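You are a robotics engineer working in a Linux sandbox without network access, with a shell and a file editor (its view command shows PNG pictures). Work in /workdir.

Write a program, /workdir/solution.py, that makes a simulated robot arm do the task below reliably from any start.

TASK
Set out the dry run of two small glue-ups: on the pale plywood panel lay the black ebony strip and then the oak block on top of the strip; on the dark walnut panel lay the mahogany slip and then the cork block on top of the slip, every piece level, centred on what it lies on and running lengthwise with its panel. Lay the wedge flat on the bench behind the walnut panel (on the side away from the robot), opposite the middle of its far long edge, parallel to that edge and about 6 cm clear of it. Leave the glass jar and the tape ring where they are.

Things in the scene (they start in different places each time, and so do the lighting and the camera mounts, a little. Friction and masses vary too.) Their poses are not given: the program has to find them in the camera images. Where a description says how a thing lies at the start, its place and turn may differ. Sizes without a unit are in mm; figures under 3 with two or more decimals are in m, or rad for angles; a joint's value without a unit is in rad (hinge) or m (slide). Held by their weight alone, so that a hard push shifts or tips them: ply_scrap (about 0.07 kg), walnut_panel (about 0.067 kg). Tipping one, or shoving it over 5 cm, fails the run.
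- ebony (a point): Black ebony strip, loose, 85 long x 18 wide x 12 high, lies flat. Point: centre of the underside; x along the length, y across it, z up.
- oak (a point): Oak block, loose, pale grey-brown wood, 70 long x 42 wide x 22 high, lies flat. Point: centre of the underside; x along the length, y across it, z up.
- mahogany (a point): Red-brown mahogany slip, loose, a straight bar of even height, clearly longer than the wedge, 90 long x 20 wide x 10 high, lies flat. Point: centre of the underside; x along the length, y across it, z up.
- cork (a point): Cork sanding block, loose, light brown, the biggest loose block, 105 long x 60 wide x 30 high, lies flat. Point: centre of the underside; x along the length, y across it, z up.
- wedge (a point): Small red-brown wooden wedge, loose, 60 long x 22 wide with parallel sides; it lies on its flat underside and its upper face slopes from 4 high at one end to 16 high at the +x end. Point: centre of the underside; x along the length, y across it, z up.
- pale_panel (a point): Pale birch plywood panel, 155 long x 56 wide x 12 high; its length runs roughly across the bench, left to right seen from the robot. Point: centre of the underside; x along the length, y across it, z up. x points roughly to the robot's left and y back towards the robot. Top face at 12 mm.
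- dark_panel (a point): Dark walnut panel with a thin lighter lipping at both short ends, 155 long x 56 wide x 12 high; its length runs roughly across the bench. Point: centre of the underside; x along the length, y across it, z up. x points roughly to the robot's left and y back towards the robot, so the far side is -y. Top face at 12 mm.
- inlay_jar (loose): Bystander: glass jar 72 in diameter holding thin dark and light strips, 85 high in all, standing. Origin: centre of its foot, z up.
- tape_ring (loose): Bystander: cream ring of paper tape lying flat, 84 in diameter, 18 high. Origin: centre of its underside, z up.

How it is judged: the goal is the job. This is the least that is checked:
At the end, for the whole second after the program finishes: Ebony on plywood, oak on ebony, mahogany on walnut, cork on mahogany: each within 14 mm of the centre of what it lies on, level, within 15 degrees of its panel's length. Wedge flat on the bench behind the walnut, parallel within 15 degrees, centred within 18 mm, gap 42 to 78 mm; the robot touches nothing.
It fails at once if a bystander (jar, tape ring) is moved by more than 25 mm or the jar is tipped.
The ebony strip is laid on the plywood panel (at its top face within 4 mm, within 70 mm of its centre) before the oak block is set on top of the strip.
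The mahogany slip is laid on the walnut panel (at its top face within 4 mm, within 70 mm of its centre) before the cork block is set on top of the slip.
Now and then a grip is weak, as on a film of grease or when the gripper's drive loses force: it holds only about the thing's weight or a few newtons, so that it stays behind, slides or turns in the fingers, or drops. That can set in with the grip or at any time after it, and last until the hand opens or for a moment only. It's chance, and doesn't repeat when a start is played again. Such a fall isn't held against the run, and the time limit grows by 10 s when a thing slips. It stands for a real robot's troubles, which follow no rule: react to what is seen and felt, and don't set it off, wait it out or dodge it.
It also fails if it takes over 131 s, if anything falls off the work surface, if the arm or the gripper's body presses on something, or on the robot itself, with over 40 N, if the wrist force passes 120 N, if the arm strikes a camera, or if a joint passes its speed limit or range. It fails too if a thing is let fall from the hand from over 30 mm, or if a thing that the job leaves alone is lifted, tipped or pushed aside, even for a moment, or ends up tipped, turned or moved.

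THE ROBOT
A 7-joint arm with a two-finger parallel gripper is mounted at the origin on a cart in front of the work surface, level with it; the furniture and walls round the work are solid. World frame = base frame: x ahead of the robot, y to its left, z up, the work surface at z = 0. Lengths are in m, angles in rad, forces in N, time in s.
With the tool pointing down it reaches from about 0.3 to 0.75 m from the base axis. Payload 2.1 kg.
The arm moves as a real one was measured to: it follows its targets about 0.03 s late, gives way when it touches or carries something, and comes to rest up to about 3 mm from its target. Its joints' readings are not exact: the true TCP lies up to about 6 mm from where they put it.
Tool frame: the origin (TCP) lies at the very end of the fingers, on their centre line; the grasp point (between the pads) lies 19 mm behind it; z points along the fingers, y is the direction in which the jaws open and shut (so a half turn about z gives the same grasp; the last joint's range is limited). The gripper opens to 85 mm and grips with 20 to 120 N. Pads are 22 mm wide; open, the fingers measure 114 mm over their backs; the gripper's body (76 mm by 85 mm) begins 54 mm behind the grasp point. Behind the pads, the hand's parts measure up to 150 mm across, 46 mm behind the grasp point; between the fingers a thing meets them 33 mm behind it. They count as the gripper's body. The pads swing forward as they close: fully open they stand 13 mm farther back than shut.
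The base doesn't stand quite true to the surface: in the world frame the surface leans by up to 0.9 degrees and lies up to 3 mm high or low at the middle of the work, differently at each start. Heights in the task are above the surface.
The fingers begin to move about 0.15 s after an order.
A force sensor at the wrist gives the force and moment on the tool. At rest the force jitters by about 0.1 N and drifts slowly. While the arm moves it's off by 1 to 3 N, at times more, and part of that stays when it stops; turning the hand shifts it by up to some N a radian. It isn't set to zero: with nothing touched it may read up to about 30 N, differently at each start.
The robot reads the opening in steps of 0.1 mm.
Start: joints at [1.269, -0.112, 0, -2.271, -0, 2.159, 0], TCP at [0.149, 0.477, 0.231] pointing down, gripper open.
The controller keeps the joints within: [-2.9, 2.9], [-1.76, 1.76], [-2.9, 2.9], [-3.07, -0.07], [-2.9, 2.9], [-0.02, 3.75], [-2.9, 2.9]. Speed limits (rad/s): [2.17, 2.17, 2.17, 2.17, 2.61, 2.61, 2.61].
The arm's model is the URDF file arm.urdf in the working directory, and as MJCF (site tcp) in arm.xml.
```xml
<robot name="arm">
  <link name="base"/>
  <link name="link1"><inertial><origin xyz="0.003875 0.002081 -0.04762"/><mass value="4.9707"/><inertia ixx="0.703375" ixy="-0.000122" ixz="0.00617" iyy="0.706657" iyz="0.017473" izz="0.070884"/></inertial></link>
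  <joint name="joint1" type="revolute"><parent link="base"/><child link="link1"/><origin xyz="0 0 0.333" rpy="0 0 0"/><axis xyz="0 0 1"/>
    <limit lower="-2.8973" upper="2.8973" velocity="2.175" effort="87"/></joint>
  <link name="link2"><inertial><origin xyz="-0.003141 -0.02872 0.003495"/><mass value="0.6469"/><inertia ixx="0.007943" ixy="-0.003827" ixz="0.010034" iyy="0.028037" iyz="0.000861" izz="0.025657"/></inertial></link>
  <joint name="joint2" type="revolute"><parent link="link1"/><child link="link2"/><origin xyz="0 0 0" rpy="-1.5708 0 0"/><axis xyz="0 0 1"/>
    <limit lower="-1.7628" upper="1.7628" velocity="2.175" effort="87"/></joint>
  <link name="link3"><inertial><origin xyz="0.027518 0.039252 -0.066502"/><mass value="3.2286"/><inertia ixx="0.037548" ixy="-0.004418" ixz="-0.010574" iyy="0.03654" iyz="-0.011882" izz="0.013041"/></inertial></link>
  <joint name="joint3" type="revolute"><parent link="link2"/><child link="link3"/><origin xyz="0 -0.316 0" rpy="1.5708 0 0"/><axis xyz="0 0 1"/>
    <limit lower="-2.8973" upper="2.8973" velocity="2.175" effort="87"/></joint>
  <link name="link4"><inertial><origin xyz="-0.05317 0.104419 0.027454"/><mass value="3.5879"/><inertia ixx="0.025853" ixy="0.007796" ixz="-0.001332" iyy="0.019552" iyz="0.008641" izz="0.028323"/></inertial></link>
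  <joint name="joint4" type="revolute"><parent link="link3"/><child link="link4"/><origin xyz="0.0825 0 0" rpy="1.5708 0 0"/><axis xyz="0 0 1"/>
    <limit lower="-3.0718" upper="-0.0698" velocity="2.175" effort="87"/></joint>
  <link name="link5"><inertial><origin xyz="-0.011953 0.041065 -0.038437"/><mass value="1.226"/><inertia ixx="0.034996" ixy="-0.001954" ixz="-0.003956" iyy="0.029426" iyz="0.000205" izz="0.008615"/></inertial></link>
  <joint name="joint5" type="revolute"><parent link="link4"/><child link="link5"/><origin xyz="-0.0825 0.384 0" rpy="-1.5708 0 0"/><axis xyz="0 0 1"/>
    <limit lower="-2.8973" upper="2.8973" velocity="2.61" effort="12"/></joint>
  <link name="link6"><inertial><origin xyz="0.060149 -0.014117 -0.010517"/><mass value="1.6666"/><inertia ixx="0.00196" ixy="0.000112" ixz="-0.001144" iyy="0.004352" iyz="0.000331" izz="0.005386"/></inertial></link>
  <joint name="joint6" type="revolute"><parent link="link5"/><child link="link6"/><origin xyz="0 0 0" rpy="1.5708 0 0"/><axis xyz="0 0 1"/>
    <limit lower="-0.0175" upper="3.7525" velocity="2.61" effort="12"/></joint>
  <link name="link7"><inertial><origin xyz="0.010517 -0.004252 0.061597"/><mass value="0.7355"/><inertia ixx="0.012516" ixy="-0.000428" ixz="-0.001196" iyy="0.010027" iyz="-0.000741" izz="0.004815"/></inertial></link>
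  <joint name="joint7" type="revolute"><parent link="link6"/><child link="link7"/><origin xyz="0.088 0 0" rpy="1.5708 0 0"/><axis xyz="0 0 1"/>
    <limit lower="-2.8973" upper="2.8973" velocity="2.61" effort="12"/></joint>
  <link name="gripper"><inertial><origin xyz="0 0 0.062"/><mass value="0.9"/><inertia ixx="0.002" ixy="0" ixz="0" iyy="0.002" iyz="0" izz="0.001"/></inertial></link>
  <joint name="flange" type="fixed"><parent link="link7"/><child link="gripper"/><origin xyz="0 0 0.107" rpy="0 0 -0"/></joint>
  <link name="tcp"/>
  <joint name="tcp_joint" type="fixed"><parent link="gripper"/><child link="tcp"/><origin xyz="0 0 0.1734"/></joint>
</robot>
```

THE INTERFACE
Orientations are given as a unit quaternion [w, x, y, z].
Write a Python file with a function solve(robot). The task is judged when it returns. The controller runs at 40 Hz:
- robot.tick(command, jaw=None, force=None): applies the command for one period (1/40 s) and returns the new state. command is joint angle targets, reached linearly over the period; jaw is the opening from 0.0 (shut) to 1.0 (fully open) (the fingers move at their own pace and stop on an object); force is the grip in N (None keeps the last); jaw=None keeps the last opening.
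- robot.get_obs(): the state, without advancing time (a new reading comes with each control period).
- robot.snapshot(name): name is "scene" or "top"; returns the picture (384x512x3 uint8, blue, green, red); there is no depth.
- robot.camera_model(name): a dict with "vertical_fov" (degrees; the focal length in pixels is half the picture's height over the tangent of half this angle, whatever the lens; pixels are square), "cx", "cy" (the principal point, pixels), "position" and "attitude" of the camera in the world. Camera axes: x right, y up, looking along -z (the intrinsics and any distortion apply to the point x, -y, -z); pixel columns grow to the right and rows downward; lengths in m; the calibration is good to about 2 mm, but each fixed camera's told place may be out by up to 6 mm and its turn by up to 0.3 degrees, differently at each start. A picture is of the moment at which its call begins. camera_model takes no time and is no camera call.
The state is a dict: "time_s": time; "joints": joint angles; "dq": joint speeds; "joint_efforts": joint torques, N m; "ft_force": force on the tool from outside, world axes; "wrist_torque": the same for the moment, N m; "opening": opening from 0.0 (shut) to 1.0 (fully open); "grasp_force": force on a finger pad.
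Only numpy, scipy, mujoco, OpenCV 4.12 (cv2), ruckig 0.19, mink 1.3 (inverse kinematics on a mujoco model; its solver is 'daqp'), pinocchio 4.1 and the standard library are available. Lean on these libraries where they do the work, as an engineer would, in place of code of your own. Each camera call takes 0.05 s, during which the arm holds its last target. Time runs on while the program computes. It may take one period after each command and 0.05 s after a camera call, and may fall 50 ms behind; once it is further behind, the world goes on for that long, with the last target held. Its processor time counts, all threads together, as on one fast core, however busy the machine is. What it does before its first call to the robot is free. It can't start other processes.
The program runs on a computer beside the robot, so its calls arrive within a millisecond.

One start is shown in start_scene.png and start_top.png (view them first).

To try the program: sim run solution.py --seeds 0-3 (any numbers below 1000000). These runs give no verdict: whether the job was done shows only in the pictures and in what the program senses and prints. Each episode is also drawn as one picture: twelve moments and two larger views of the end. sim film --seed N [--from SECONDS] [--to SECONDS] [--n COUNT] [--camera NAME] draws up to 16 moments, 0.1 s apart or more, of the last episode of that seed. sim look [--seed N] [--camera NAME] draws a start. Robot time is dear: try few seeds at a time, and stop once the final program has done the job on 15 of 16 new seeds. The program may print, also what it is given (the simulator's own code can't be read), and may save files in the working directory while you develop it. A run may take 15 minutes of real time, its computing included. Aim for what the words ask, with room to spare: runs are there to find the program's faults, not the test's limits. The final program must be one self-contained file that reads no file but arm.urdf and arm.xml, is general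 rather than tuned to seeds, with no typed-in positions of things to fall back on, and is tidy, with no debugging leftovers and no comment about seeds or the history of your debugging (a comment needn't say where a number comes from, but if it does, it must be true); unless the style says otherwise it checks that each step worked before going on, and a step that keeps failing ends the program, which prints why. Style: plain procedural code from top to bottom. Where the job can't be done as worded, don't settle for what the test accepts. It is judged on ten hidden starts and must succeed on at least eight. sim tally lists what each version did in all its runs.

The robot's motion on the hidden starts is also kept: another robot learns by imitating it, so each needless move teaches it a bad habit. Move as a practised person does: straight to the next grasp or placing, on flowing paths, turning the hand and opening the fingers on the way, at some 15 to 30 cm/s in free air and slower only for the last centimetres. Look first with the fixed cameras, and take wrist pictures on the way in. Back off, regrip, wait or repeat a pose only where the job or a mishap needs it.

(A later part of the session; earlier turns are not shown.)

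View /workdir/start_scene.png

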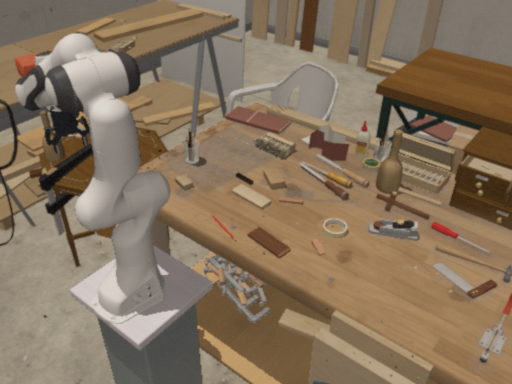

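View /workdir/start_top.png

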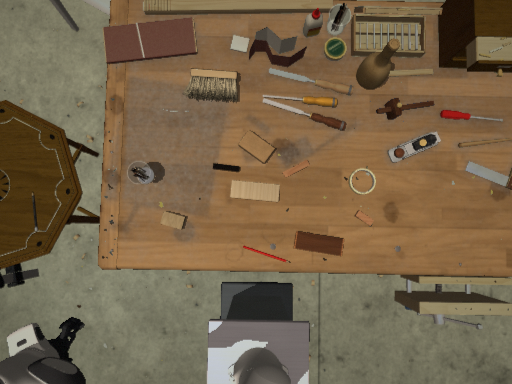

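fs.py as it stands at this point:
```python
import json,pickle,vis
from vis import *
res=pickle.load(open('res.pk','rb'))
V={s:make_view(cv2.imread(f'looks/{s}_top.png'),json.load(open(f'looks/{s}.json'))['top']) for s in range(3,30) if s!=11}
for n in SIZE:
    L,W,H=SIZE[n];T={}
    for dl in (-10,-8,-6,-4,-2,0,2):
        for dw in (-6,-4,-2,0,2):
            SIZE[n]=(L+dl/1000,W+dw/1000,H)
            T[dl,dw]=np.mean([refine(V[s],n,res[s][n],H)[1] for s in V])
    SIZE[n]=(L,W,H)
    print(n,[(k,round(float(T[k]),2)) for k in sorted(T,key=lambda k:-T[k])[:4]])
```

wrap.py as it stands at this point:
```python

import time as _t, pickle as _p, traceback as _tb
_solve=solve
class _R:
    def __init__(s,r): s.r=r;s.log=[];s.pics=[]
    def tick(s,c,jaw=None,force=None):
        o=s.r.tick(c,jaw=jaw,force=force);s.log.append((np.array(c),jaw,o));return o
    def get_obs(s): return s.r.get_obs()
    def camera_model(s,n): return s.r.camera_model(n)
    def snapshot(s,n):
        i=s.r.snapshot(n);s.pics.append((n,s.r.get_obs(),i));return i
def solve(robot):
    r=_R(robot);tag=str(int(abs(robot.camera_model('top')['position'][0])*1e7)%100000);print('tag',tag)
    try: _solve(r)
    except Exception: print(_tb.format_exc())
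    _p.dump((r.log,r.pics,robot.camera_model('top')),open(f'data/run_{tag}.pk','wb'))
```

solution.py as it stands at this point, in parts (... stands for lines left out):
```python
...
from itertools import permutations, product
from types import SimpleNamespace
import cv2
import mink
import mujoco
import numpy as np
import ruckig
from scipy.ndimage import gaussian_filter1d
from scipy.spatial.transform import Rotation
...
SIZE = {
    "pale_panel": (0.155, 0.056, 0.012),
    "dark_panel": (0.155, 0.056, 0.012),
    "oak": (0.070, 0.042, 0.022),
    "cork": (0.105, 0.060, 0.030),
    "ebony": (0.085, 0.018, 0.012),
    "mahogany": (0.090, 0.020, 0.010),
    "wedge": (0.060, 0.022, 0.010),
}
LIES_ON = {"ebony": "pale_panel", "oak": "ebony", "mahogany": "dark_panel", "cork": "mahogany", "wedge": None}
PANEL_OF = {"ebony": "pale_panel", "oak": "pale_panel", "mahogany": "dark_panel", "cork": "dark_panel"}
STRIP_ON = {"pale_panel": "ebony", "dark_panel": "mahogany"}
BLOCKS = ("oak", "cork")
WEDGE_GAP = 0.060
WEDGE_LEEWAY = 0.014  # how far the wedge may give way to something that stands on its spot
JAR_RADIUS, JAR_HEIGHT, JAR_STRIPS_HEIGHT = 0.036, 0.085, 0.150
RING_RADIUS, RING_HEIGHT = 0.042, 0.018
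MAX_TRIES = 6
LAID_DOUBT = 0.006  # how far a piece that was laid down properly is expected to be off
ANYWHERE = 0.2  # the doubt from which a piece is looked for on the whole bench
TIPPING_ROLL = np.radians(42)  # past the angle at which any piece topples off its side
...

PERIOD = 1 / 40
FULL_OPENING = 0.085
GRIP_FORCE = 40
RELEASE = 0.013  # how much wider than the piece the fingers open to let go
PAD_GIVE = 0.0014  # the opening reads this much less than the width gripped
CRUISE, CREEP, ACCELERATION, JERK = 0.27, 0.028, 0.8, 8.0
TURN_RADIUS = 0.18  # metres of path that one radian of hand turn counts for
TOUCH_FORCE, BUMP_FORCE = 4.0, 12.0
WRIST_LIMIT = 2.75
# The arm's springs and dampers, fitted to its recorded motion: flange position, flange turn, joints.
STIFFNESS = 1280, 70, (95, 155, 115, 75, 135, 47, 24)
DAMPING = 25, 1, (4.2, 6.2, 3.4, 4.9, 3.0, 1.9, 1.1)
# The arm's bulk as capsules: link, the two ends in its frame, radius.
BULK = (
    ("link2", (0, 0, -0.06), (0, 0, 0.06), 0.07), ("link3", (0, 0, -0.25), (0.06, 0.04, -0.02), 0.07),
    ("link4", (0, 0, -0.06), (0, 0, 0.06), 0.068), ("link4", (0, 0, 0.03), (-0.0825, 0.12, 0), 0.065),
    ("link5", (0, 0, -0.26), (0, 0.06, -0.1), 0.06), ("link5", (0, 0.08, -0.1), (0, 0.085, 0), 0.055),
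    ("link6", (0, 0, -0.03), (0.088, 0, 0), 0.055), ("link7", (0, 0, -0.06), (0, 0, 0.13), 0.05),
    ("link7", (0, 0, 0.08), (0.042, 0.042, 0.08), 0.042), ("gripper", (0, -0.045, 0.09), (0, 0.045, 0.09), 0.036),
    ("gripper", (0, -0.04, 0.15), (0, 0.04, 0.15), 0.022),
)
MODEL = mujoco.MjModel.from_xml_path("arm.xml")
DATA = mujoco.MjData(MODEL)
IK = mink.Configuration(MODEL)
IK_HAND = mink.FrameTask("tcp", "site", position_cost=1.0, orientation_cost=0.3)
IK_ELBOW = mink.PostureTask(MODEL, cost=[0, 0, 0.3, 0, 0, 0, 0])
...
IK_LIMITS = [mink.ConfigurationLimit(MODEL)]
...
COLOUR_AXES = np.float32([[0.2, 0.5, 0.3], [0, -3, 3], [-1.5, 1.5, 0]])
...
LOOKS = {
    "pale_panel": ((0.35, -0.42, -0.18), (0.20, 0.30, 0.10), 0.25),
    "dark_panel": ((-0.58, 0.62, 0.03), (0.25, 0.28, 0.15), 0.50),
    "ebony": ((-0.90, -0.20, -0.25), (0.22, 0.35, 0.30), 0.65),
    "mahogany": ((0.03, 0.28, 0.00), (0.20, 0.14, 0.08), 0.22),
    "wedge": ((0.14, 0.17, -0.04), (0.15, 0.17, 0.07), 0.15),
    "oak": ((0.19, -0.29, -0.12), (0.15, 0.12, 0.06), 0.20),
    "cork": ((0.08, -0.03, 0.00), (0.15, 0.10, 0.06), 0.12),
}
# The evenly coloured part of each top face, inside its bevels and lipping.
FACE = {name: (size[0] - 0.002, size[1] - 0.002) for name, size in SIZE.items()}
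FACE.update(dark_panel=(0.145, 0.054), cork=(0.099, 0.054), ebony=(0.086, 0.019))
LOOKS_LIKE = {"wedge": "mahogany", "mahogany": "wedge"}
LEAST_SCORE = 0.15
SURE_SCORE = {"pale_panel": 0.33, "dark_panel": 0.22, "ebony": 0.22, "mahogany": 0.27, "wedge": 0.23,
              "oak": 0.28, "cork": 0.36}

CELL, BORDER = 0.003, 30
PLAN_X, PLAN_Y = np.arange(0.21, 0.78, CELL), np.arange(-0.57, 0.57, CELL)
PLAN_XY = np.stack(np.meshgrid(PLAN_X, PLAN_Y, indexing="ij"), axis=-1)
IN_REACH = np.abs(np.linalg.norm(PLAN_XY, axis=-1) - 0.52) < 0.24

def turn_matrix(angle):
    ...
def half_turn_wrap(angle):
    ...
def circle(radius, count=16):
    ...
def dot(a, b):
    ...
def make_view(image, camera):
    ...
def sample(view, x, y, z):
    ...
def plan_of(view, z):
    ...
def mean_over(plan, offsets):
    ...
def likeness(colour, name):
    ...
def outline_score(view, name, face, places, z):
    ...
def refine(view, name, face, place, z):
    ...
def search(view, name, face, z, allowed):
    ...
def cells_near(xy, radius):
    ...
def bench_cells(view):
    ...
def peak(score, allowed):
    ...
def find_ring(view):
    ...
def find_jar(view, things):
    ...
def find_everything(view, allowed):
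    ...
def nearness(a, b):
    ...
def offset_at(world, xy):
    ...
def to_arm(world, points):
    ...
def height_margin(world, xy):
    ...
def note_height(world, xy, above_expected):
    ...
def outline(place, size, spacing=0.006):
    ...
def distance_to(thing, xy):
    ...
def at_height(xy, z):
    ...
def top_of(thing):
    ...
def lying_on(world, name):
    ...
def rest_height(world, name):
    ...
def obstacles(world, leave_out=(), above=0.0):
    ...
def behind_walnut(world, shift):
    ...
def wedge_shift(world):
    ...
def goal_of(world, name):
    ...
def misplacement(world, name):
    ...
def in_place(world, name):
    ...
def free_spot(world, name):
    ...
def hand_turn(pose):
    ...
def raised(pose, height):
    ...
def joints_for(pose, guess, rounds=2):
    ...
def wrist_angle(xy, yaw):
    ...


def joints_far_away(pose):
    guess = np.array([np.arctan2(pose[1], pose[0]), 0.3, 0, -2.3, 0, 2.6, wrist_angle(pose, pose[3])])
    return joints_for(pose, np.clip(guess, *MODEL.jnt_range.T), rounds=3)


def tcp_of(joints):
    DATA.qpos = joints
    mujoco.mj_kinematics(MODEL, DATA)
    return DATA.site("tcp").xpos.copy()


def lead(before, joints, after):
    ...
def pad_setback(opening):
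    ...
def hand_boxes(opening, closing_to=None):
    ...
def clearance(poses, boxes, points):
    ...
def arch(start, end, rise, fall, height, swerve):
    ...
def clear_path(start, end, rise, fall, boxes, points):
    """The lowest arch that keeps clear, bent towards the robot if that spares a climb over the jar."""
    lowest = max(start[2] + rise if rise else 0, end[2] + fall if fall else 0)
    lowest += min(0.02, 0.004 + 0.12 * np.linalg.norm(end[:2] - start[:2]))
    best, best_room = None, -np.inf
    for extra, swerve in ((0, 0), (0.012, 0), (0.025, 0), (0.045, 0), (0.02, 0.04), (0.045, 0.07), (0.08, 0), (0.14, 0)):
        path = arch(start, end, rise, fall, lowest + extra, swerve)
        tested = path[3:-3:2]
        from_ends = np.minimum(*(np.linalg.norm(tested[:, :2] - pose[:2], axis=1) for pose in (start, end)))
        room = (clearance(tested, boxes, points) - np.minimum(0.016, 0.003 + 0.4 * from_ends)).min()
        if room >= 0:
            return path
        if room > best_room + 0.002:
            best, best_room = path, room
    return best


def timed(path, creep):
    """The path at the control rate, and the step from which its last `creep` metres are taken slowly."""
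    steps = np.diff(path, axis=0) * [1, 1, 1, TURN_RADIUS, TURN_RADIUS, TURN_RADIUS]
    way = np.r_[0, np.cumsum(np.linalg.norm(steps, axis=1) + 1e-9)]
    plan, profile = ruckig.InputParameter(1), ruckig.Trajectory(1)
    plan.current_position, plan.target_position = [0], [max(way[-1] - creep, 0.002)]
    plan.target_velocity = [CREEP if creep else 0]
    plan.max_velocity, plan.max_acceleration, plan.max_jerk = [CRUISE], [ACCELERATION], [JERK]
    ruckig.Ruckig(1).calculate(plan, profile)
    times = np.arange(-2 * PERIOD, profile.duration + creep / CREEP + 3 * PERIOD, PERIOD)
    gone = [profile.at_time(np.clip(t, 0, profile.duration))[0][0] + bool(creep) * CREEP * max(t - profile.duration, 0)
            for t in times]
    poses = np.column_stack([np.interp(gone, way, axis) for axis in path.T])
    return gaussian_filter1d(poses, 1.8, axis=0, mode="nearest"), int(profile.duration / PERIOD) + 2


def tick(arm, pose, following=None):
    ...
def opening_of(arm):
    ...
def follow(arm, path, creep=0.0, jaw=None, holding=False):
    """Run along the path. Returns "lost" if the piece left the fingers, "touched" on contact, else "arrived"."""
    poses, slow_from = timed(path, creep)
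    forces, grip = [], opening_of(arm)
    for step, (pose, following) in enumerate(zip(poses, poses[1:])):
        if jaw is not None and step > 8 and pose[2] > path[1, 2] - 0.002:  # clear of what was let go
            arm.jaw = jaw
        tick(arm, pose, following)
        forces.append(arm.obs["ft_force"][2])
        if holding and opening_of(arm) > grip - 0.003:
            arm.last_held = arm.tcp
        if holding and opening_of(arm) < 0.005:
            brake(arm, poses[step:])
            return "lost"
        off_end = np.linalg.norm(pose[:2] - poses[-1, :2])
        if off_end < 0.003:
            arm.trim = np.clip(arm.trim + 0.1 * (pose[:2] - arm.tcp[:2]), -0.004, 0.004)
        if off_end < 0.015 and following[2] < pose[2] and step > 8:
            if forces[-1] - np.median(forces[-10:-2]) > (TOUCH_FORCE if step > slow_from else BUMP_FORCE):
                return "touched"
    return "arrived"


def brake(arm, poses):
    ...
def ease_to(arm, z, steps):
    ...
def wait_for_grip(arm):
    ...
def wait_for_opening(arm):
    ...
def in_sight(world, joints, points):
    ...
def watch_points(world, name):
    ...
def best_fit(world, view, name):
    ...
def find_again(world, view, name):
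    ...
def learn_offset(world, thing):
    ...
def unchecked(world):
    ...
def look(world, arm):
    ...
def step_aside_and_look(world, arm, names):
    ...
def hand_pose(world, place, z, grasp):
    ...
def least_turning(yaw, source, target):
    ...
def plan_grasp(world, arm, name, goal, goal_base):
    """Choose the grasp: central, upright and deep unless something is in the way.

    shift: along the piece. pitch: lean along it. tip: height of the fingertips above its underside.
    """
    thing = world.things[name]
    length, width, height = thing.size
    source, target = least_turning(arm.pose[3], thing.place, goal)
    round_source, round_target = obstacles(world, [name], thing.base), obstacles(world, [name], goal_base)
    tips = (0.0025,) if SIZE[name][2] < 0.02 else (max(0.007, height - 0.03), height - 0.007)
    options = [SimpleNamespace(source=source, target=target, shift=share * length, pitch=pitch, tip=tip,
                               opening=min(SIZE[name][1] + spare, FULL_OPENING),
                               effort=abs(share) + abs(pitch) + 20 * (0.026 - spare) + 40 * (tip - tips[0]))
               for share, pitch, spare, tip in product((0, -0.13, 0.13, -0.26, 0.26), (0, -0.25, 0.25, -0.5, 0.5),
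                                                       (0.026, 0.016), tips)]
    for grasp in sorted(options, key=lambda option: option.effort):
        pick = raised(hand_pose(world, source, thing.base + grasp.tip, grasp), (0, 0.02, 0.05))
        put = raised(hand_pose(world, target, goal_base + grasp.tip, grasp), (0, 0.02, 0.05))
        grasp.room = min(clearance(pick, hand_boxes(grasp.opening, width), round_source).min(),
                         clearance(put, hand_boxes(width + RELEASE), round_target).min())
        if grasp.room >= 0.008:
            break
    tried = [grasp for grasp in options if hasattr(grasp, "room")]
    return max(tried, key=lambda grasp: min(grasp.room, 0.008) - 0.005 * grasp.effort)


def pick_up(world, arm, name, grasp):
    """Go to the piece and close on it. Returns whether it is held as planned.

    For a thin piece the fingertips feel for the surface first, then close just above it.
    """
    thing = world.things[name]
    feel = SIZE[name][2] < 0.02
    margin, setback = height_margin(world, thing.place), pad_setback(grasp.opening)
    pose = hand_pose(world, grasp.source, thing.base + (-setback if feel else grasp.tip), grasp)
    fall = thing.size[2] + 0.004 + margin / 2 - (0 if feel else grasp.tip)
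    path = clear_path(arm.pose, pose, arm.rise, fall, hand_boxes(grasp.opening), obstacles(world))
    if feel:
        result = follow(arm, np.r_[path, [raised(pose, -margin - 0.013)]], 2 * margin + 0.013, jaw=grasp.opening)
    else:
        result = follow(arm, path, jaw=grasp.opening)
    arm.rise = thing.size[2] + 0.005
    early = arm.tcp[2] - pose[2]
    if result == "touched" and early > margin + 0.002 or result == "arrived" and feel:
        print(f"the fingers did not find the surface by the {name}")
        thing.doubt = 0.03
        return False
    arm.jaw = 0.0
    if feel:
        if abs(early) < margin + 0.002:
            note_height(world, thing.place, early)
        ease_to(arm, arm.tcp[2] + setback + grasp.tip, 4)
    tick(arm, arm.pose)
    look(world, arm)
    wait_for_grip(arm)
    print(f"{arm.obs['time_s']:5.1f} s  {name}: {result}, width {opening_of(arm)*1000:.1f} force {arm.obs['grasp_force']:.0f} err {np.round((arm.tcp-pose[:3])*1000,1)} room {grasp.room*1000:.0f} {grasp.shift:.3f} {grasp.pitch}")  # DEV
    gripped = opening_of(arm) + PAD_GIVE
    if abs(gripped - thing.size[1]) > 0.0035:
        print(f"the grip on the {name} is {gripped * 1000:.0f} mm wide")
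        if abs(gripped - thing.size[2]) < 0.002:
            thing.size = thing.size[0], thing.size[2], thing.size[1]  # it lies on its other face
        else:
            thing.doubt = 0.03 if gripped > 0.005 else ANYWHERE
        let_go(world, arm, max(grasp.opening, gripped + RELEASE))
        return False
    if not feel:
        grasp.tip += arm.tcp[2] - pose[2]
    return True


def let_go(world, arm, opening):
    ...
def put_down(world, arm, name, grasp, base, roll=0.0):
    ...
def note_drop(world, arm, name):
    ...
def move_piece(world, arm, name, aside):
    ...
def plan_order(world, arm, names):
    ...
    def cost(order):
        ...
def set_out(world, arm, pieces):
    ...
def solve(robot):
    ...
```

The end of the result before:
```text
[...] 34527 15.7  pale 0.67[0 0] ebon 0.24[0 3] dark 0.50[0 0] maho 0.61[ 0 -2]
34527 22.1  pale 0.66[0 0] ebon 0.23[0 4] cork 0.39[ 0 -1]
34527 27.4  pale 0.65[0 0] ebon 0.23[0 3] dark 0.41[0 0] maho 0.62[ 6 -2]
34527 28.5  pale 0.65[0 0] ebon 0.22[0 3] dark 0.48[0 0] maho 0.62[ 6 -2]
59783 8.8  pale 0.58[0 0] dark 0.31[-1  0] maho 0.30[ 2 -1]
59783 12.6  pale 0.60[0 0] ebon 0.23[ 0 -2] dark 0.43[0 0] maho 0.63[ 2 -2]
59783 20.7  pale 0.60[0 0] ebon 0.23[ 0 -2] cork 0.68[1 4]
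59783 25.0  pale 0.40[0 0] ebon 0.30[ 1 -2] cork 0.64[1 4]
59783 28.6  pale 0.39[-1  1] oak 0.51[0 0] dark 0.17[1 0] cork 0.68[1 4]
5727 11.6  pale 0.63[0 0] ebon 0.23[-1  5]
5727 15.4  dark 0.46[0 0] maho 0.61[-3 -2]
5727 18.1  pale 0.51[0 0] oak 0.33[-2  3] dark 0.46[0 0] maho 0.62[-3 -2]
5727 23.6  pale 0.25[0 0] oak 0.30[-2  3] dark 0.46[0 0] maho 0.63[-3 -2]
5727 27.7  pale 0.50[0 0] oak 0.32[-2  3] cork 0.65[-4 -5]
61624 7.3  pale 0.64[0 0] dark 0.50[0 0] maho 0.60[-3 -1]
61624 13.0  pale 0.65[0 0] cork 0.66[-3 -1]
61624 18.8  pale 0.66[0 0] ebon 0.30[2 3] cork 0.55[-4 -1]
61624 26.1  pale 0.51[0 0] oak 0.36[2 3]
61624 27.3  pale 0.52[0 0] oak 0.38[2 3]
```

```bash
cd /workdir; export OMP_NUM_THREADS=1 OPENBLAS_NUM_THREADS=1; python3 - <<'E'
s=open('solution.py').read()
s=s.replace("if jaw is not None and step > 8 and pose[2] > path[1, 2] - 0.002:  # clear of what was let go","if jaw is not None and np.linalg.norm(pose[:3] - path[0, :3]) > path[1, 2] - path[0, 2]:  # clear of the last piece")
s=s.replace("[1, 1, 1, TURN_RADIUS, TURN_RADIUS, TURN_RADIUS]","WAY_PER_UNIT").replace("TURN_RADIUS = 0.18  # metres of path that one radian of hand turn counts for","WAY_PER_UNIT = 1, 1, 1, 0.18, 0.35, 0.35  # the metres of path that a unit of each pose coordinate counts for")
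open('solution.py','w').write(s)
import pickle,json,numpy as np,cv2,solution as S
R=pickle.load(open('res2.pk','rb'))
V=[(S.make_view(cv2.imread(f'looks/{s}_top.png'),json.load(open(f'looks/{s}.json'))['top']),R[s]['ebony'],.012) for s in (1,171,177,106,84,111,132,90,35,94,3,4,5,6)]
for tag,k in((61111,3),(34527,3),(59783,3),(5727,1),(61624,3)):
    log,pics,cam=pickle.load(open(f'data/run_{tag}.pk','rb'));v=S.make_view(pics[0][2],cam);T=S.find_everything(v,S.bench_cells(v))
    V.append((S.make_view(pics[k][2],cam),T['pale_panel'].place,.024))
for c in (.65,.9):
  for f in((.086,.019),(.084,.017),(.083,.016),(.088,.021)):
    S.LOOKS['ebony']=S.LOOKS['ebony'][:2]+(c,)
    print(c,f,np.round([S.refine(v,'ebony',f,p,z)[1] for v,p,z in V],2))
ims=[]
for s in (123,153,163,71,15,112):
    print(s,{n:np.round(R[s][n],3) for n in('jar','wedge','ebony')})
    ims.append(cv2.resize(cv2.imread(f'looks/{s}_top.png')[110:290,90:420],None,fx=2,fy=2,interpolation=cv2.INTER_CUBIC))
cv2.imwrite('m.png',np.vstack([np.hstack(ims[:3]),np.hstack(ims[3:])]))
E
```

View /workdir/m.png

```text
0.65 (0.086, 0.019) [0.29 0.33 0.31 0.24 0.3  0.28 0.34 0.4  0.47 0.23 0.33 0.35 0.33 0.47
 0.24 0.24 0.23 0.23 0.3 ]
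0.65 (0.084, 0.017) [0.41 0.29 0.29 0.25 0.31 0.32 0.38 0.43 0.47 0.26 0.38 0.41 0.39 0.54
 0.38 0.36 0.35 0.37 0.45]
0.65 (0.083, 0.016) [0.45 0.24 0.26 0.24 0.29 0.31 0.37 0.42 0.43 0.26 0.4  0.39 0.38 0.52
 0.43 0.42 0.4  0.43 0.49]
0.65 (0.088, 0.021) [0.17 0.3  0.27 0.2  0.24 0.2  0.25 0.29 0.37 0.19 0.24 0.24 0.22 0.33
 0.16 0.16 0.15 0.13 0.2 ]
0.9 (0.086, 0.019) [0.33 0.27 0.25 0.25 0.3  0.29 0.34 0.37 0.41 0.24 0.35 0.36 0.36 0.44
 0.29 0.3  0.3  0.28 0.34]
0.9 (0.084, 0.017) [0.41 0.23 0.23 0.24 0.29 0.31 0.35 0.36 0.38 0.25 0.37 0.38 0.38 0.46
 0.41 0.4  0.41 0.42 0.45]
0.9 (0.083, 0.016) [0.43 0.19 0.2  0.22 0.26 0.28 0.32 0.34 0.34 0.25 0.36 0.34 0.35 0.43
 0.44 0.44 0.43 0.45 0.47]
0.9 (0.088, 0.021) [0.21 0.25 0.23 0.21 0.27 0.22 0.28 0.28 0.35 0.21 0.26 0.27 0.26 0.33
 0.19 0.2  0.19 0.18 0.23]
123 {'jar': array([0.507, 0.348]), 'wedge': array([0.429, 0.343, 1.782]), 'ebony': array([ 0.649, -0.158,  1.923])}
153 {'jar': array([0.558, 0.279]), 'wedge': array([0.63 , 0.285, 1.754]), 'ebony': array([ 0.458, -0.313,  1.248])}
163 {'jar': array([0.585, 0.402]), 'wedge': array([0.499, 0.386, 1.868]), 'ebony': array([0.668, 0.019, 1.556])}
71 {'jar': array([0.588, 0.372]), 'wedge': array([ 0.375, -0.315,  1.894]), 'ebony': array([0.509, 0.383, 1.553])}
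15 {'jar': array([0.63 , 0.357]), 'wedge': array([0.631, 0.159, 1.291]), 'ebony': array([ 0.348, -0.425,  1.515])}
112 {'jar': array([0.6  , 0.417]), 'wedge': array([ 0.396, -0.445,  1.222]), 'ebony': array([ 0.655, -0.11 ,  2.246])}
```

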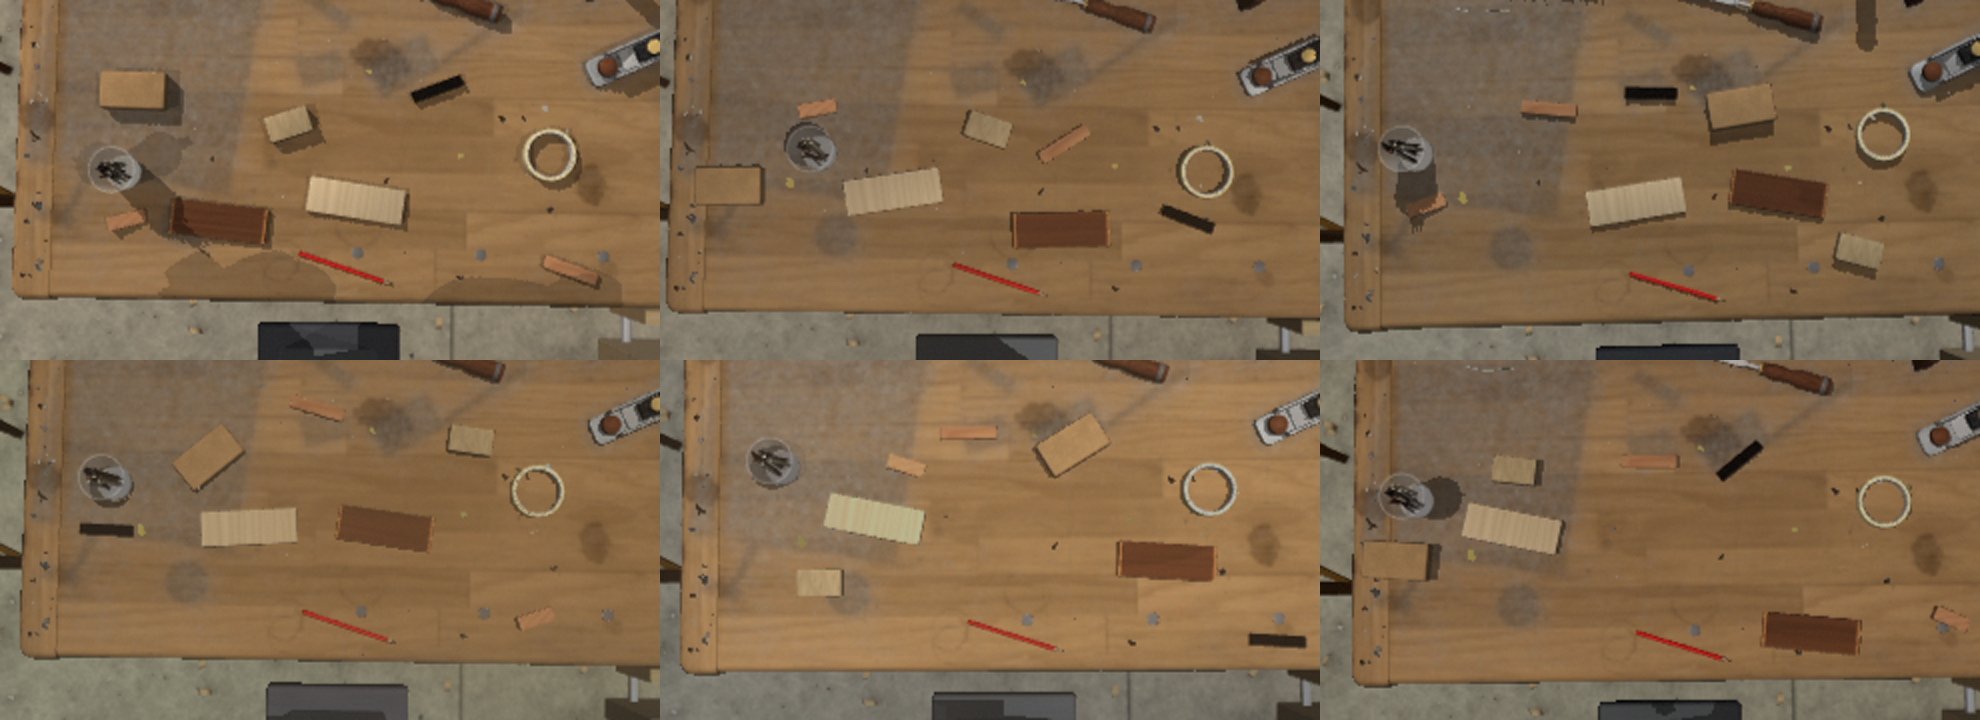

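```bash
cd /workdir; export OMP_NUM_THREADS=1 OPENBLAS_NUM_THREADS=1; python3 - <<'E'
s=open('solution.py').read()
def rep(a,b):
    global s
    assert a in s,a
    s=s.replace(a,b,1)
rep("ebony=(0.086, 0.019)","ebony=(0.084, 0.017)");rep('"oak": 0.28','"oak": 0.25')
i=s.index("    options = [SimpleNamespace");j=s.index("def pick_up")
s=s[:i]+'''    shares, pitches = (0, -0.13, 0.13, -0.26, 0.26), (0, -0.25, 0.25, -0.5, 0.5, -0.75, 0.75)
    options = [SimpleNamespace(source=source, target=target, shift=share * length, pitch=pitch, tip=tip,
                               opening=min(SIZE[name][1] + spare, FULL_OPENING), room=-np.inf,
                               effort=abs(share) + abs(pitch) + 20 * (0.026 - spare) + 40 * (tip - tips[0]))
               for share, pitch, spare, tip in product(shares, pitches, (0.026, 0.016), tips)]
    for grasp in sorted(options, key=lambda option: option.effort):
        pick = hand_pose(world, source, thing.base + grasp.tip, grasp)
        put = hand_pose(world, target, goal_base + grasp.tip, grasp)
        room = min(clearance(raised(pick, (0, 0.02, 0.05)), hand_boxes(grasp.opening, width), round_source).min(),
                   clearance(raised(put, (0, 0.02, 0.05)), hand_boxes(width + RELEASE), round_target).min())
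        if room > -0.005 and (not grasp.pitch or within_range(pick) and within_range(put)):
            grasp.room = room
        if grasp.room >= 0.008:
            break
    best = max(options, key=lambda option: min(option.room, 0.008) - 0.005 * option.effort)
    if best.room == -np.inf:
        raise RuntimeError(f"there is no room for the fingers round the {name} or its goal")
    return best


'''+s[j:]
rep("def tcp_of(",'''def within_range(pose):
    joints = joints_far_away(pose)
    spare = np.abs(joints[:, None] - MODEL.jnt_range).min()
    return spare > 0.12 and np.linalg.norm(tcp_of(joints) - pose[:3]) < 0.002


def tcp_of(''')
rep("rounds=3","rounds=4")
rep('''    for extra, swerve in ((0, 0), (0.012, 0), (0.025, 0), (0.045, 0), (0.02, 0.04), (0.045, 0.07), (0.08, 0), (0.14, 0)):''',
'''    for extra, swerve in ((0, 0), (0.012, 0), (0.025, 0), (0.045, 0), (0.02, 0.04), (0.02, -0.04), (0.045, 0.07),
                          (0.08, 0), (0.14, 0)):''')
rep("bent towards the robot if","bent sideways if")
open('solution.py','w').write(s)
E
(python3 fake.py 1 60 >f1; ) & python3 fake.py 61 120 >f2 & python3 fake.py 121 180 > f3; wait; cat f1 f2 f3 | grep -E "room[-0-7]|p-?0.[57]|ASIDE.*ASIDE|'|dq0.[7-9]|dq1|zmax0.1[3-9]"; cat f1 f2 f3 | wc -l
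cat solution.py wrap.py > dev.py; for s in 18 15 153 94; do sim run dev.py --seeds $s-$s; done
```

```text
3 t25 dq0.43 q7[-2.0,-0.0] zmax0.10 cpu0.02 ebo(room11 sh11 p0.25 o44) mah [pal] [ebo] oak [dar] [mah] wed [oak] cor [wed] ASIDE [cor] 
6 t23 dq0.51 q7[-2.5,-0.0] zmax0.10 cpu0.02 ebo oak [pal] [ebo] wed [oak] mah ASIDE [dar] [mah] [wed] cor ASIDE [cor] 
15 t25 dq0.37 q7[-2.4,-0.0] zmax0.06 cpu0.02 mah ebo [dar] [mah] oak [pal] [ebo] wed [oak] cor [wed] ASIDE [cor] ["the wedge's spot is cramped: it is moved by [-14. -12.] mm (along, across)"]
18 t24 dq0.65 q7[-2.7,-0.0] zmax0.11 cpu0.07 ebo mah [pal] [ebo] cor(room9 sh27 p0.75 o85) [dar] [mah] wed [cor] oak [wed] ASIDE [oak] 
22 t24 dq0.57 q7[-2.5,-0.0] zmax0.08 cpu0.02 wed mah [wed] ebo(room10 sh11 p0 o44) [dar] [mah] cor [pal] [ebo] oak [cor] ASIDE [oak] 
33 t26 dq0.41 q7[-2.4,-0.0] zmax0.10 cpu0.07 mah ASIDE [mah] cor ebo [cor] oak [pal] [ebo] wed(room7 sh-16 p-0.25 o48) [oak] ASIDE [wed] 
46 t22 dq0.54 q7[-2.2,-0.0] zmax0.08 cpu0.02 mah ebo [mah] cor [pal] [dar] [ebo] oak [cor] ASIDE [oak] ["stopped: both stacks are set out, but something that stays put covers the wedge's spot"]
57 t23 dq0.49 q7[-2.4,-0.0] zmax0.07 cpu0.02 ebo wed(room11 sh16 p0 o48) [pal] [ebo] oak [wed] mah [oak] cor [dar] [mah] ASIDE [cor] 
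62 t23 dq0.47 q7[-2.2,-0.0] zmax0.07 cpu0.01 mah(room11 sh-12 p0 o46) wed ebo [wed] [mah] [dar] oak [pal] [ebo] cor [oak] ASIDE [cor] 
63 t26 dq0.48 q7[-2.3,-0.0] zmax0.08 cpu0.07 mah ebo [dar] [mah] cor [pal] [ebo] oak [cor] wed(room7 sh-16 p-0.25 o48) [oak] ASIDE [wed] 
71 t24 dq0.68 q7[-2.6,-0.0] zmax0.19 cpu0.02 ebo(room6 sh11 p0.75 o34) mah [ebo] wed [pal] [dar] [mah] oak [wed] cor [oak] ASIDE [cor] 
83 t25 dq0.54 q7[-2.4,-0.0] zmax0.08 cpu0.02 mah ebo [dar] [mah] oak(room7 sh0 p0 o68) [pal] [ebo] cor [oak] wed ASIDE [wed] [cor] 
121 t26 dq0.58 q7[-2.3,2.1] zmax0.08 cpu0.02 mah(room5 sh-23 p-0.25 o46) ebo [dar] [mah] wed [pal] [ebo] cor oak [cor] [wed] ASIDE [oak] 
123 t27 dq0.54 q7[-2.2,-0.0] zmax0.20 cpu0.07 ebo oak [pal] [ebo] mah [oak] wed(room-5 sh0 p0.5 o38) [dar] [mah] cor [wed] ASIDE [cor] 
130 t24 dq0.47 q7[-2.1,-0.0] zmax0.13 cpu0.02 mah wed ebo [dar] [wed] [mah] cor [pal] [ebo] oak [cor] ASIDE [oak] 
137 t25 dq0.52 q7[-2.6,-0.0] zmax0.08 cpu0.02 mah(room16 sh-12 p0 o46) ebo [dar] [mah] wed [ebo] [pal] cor oak [cor] [wed] ASIDE [oak] 
139 t26 dq0.59 q7[-2.3,-0.0] zmax0.07 cpu0.02 ebo wed(room10 sh0 p-0.25 o48) [pal] [ebo] mah [wed] oak [mah] [dar] cor [oak] ASIDE [cor] 
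152 t24 dq0.91 q7[-2.4,-0.0] zmax0.08 cpu0.02 wed(room12 sh16 p0.5 o48) ebo [wed] mah [pal] [ebo] oak [dar] [mah] cor [oak] ASIDE [cor] 
153 t27 dq0.63 q7[-2.6,-0.0] zmax0.13 cpu0.07 mah ebo(room7 sh0 p0 o34) [mah] [dar] wed(room4 sh-16 p-0.75 o38) [pal] [ebo] oak [wed] cor [oak] ASIDE [cor] 
163 t26 dq0.51 q7[-1.9,-0.0] zmax0.12 cpu0.07 mah ebo [dar] [mah] cor [ebo] oak [pal] [cor] wed(room9 sh16 p0.75 o48) [oak] ASIDE [wed] 
169 t24 dq0.51 q7[-2.0,-0.0] zmax0.10 cpu0.02 wed ebo [wed] oak [pal] [ebo] mah [oak] ASIDE [dar] [mah] cor ASIDE [cor] 
171 t25 dq0.61 q7[-2.4,-0.0] zmax0.08 cpu0.02 mah(room11 sh12 p0.25 o46) ebo(room8 sh-11 p0 o44) [dar] [mah] wed [pal] [ebo] cor [wed] oak [cor] ASIDE [oak] 
176 t26 dq0.46 q7[-2.4,-0.0] zmax0.09 cpu0.02 ebo(room13 sh-11 p0 o44) mah [ebo] [pal] oak [dar] [mah] cor [oak] wed ASIDE [wed] [cor] 
180
seed 18: ran (26.89 s, 0.52 s of it while the program computed)
  peaks (forces smoothed over 0.04 s; joint_speed as a share of its limit): {'wrist_N': 8.74, 'joint_speed': 0.64}
  printed:
    tag 34527
      5.1 s  ebony: touched, width 16.6 force 40 err [ 1.2 -0.9  6. ] room 49 0.000 0
      6.8 s  ebony put: touched, width 16.6 force 41 err [ 0.2 -0.2  1.7]
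      8.7 s  mahogany: touched, width 18.5 force 40 err [ 1.6 -0.1  8.8] room 27 0.000 0
     10.4 s  mahogany put: touched, width 18.5 force 40 err [ 0.4  0.1 -0.7]
      fit pale_panel 0.67
      fit ebony 0.39
    ebony seen +4.4 mm along, +0.1 mm across and +0.5 deg from its goal
      fit dark_panel 0.5
      fit mahogany 0.61
    mahogany seen -1.7 mm along, -0.4 mm across and +2.1 deg from its goal
     14.0 s  cork: arrived, width 58.1 force 43 err [0.6 0.4 0.3] room 7 0.027 0.75
     16.4 s  cork put: touched, width 58.1 force 43 err [ 0.2 -0.2 -0.4]
      fit cork 0.44
    cork seen +0.6 mm along, -0.7 mm across and +0.6 deg from its goal
     19.2 s  wedge: touched, width 20.6 force 40 err [1.5 0.4 6.2] room 16 0.000 0
     20.4 s  wedge put: touched, width 20.6 force 41 err [-0.3  0.1  0.1]
     22.3 s  oak: arrived, width 40.8 force 42 err [ 0.7 -0.1  1. ] room 64 0.000 0
     24.1 s  oak put: touched, width 40.8 force 45 err [-0.2  0.1 -2.1]
      fit wedge 0.49
    wedge seen +0.0 mm along, +0.3 mm across and -1.0 deg from its goal
      fit oak 0.45
    oak seen -0.3 mm along, +0.8 mm across and -0.8 deg from its goal
    done: all five pieces are in place
seed 18 drawn, picture: /workdir/pics/film_9_18.png
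1 run
seed 15: ran (28.39 s, 0.47 s of it while the program computed)
  peaks (forces smoothed over 0.04 s; joint_speed as a share of its limit): {'wrist_N': 8.33, 'joint_speed': 0.37}
  printed:
    tag 59147
    the wedge's spot is cramped: it is moved by [-14. -12.] mm (along, across)
      4.6 s  mahogany: touched, width 18.5 force 40 err [1.6 0.1 4.8] room 56 0.000 0
      7.2 s  mahogany put: touched, width 18.5 force 44 err [ 0.   0.1 -4.8]
      fit dark_panel 0.5
      fit mahogany 0.61
    mahogany seen -1.0 mm along, +0.6 mm across and +2.5 deg from its goal
     10.0 s  ebony: touched, width 16.6 force 40 err [ 0.9 -1.3 -2. ] room 59 0.000 0
     13.5 s  ebony put: touched, width 16.6 force 42 err [0.6 0.1 0.4]
      fit pale_panel 0.57
      fit ebony 0.58
    ebony seen -5.8 mm along, +5.1 mm across and -1.0 deg from its goal
     15.3 s  oak: arrived, width 40.8 force 42 err [0.9 0.5 1.1] room 42 0.000 0
     16.9 s  oak put: touched, width 40.8 force 45 err [ 0.7  0.2 -1.1]
     18.9 s  wedge: touched, width 20.6 force 40 err [1.5 0.3 6.1] room 16 0.000 0
     21.4 s  wedge put: touched, width 20.6 force 41 err [-0.1  0.  -0.4]
      fit oak 0.54
    oak seen -0.9 mm along, -1.5 mm across and +0.8 deg from its goal
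      fit wedge 0.29
    wedge seen -1.0 mm along, +0.6 mm across and +0.0 deg from its goal
     23.6 s  cork: arrived, width 58.5 force 43 err [ 1.  -0.1  1.3] room 47 0.000 0
     25.5 s  cork put: touched, width 58.5 force 45 err [-0.  0. -1.]
      fit cork 0.5
    cork seen +1.0 mm along, +0.4 mm across and +0.9 deg from its goal
    done: all five pieces are in place
seed 15 drawn, picture: /workdir/pics/film_10_15.png
1 run
seed 153: ran (30.44 s, 0.52 s of it while the program computed)
  peaks (forces smoothed over 0.04 s; joint_speed as a share of its limit): {'wrist_N': 16.92, 'joint_speed': 0.63}
  printed:
    tag 33536
      4.9 s  mahogany: touched, width 18.5 force 39 err [ 1.6 -0.4  3.5] room 46 0.000 0
      6.4 s  mahogany put: touched, width 18.5 force 42 err [-0.2  0.1  0.1]
      8.7 s  ebony: touched, width 16.6 force 41 err [ 1.5 -1.1  3. ] room 7 0.022 0
     11.5 s  ebony put: touched, width 16.6 force 44 err [ 0.  -0.   0.1]
      fit dark_panel 0.42
      fit mahogany 0.62
    mahogany seen +1.0 mm along, -0.0 mm across and -1.1 deg from its goal
     14.7 s  wedge: touched, width 19.5 force 39 err [1.9 0.4 1.5] room 5 -0.016 -0.75
     17.3 s  wedge put: touched, width 19.5 force 40 err [ 0.1  0.2 -3. ]
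      fit pale_panel 0.62
      fit ebony 0.52
    ebony seen -5.7 mm along, -1.9 mm across and +0.3 deg from its goal
      fit wedge 0.49
    wedge seen -2.2 mm along, +0.1 mm across and +1.2 deg from its goal
     19.8 s  oak: arrived, width 40.9 force 41 err [ 0.9 -0.   1. ] room 39 0.000 0
     21.5 s  oak put: touched, width 40.4 force 51 err [0.5 1.2 5. ]
      fit oak 0.44
    oak seen -3.7 mm along, +4.6 mm across and +1.5 deg from its goal
     24.4 s  cork: arrived, width 58.6 force 43 err [0.5 0.5 1.2] room 58 0.000 0
     27.7 s  cork put: touched, width 58.6 force 44 err [ 0.   0.1 -3.8]
      fit cork 0.69
    cork seen +4.0 mm along, -0.8 mm across and +0.6 deg from its goal
    done: all five pieces are in place
seed 153 drawn, picture: /workdir/pics/film_11_153.png
1 run
seed 94: ran (28.37 s, 0.47 s of it while the program computed)
  peaks (forces smoothed over 0.04 s; joint_speed as a share of its limit): {'wrist_N': 9.31, 'joint_speed': 0.56}
  printed:
    tag 3348
      4.0 s  mahogany: touched, width 18.5 force 40 err [1.5 0.6 8.9] room 39 0.000 0
      6.3 s  mahogany put: touched, width 18.5 force 43 err [ 0.7  0.1 -2.2]
      fit dark_panel 0.44
      fit mahogany 0.55
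    mahogany seen -0.7 mm along, +0.1 mm across and -0.5 deg from its goal
      8.8 s  cork: arrived, width 58.4 force 43 err [0.8 0.5 1.5] room 62 0.000 0
     10.9 s  cork put: touched, width 58.2 force 45 err [0.2 0.1 0.2]
     13.2 s  ebony: touched, width 16.6 force 41 err [ 1.5 -0.1  4.7] room 34 0.000 0
     15.8 s  ebony put: touched, width 16.6 force 44 err [ 0.1 -0.  -2.5]
      fit cork 0.52
    cork seen +2.1 mm along, -0.4 mm across and +0.6 deg from its goal
     18.5 s  wedge: touched, width 20.6 force 40 err [ 1.5 -0.4  6.8] room 16 0.000 0
     20.2 s  wedge put: touched, width 22.0 force 6 err [-0.  -0.  -3.3]
      fit pale_panel 0.62
      fit ebony 0.39
    ebony seen +4.4 mm along, -2.2 mm across and +0.3 deg from its goal
      fit wedge 0.48
    wedge seen +0.6 mm along, +0.4 mm across and +0.0 deg from its goal
     23.5 s  oak: arrived, width 40.8 force 42 err [ 0.6 -0.2  1. ] room 91 0.000 0
     25.6 s  oak put: touched, width 40.8 force 44 err [ 0.5 -0.4 -2.7]
      fit oak 0.37
    oak seen -1.5 mm along, +1.6 mm across and -0.4 deg from its goal
    done: all five pieces are in place
seed 94 drawn, picture: /workdir/pics/film_12_94.png
1 run
```

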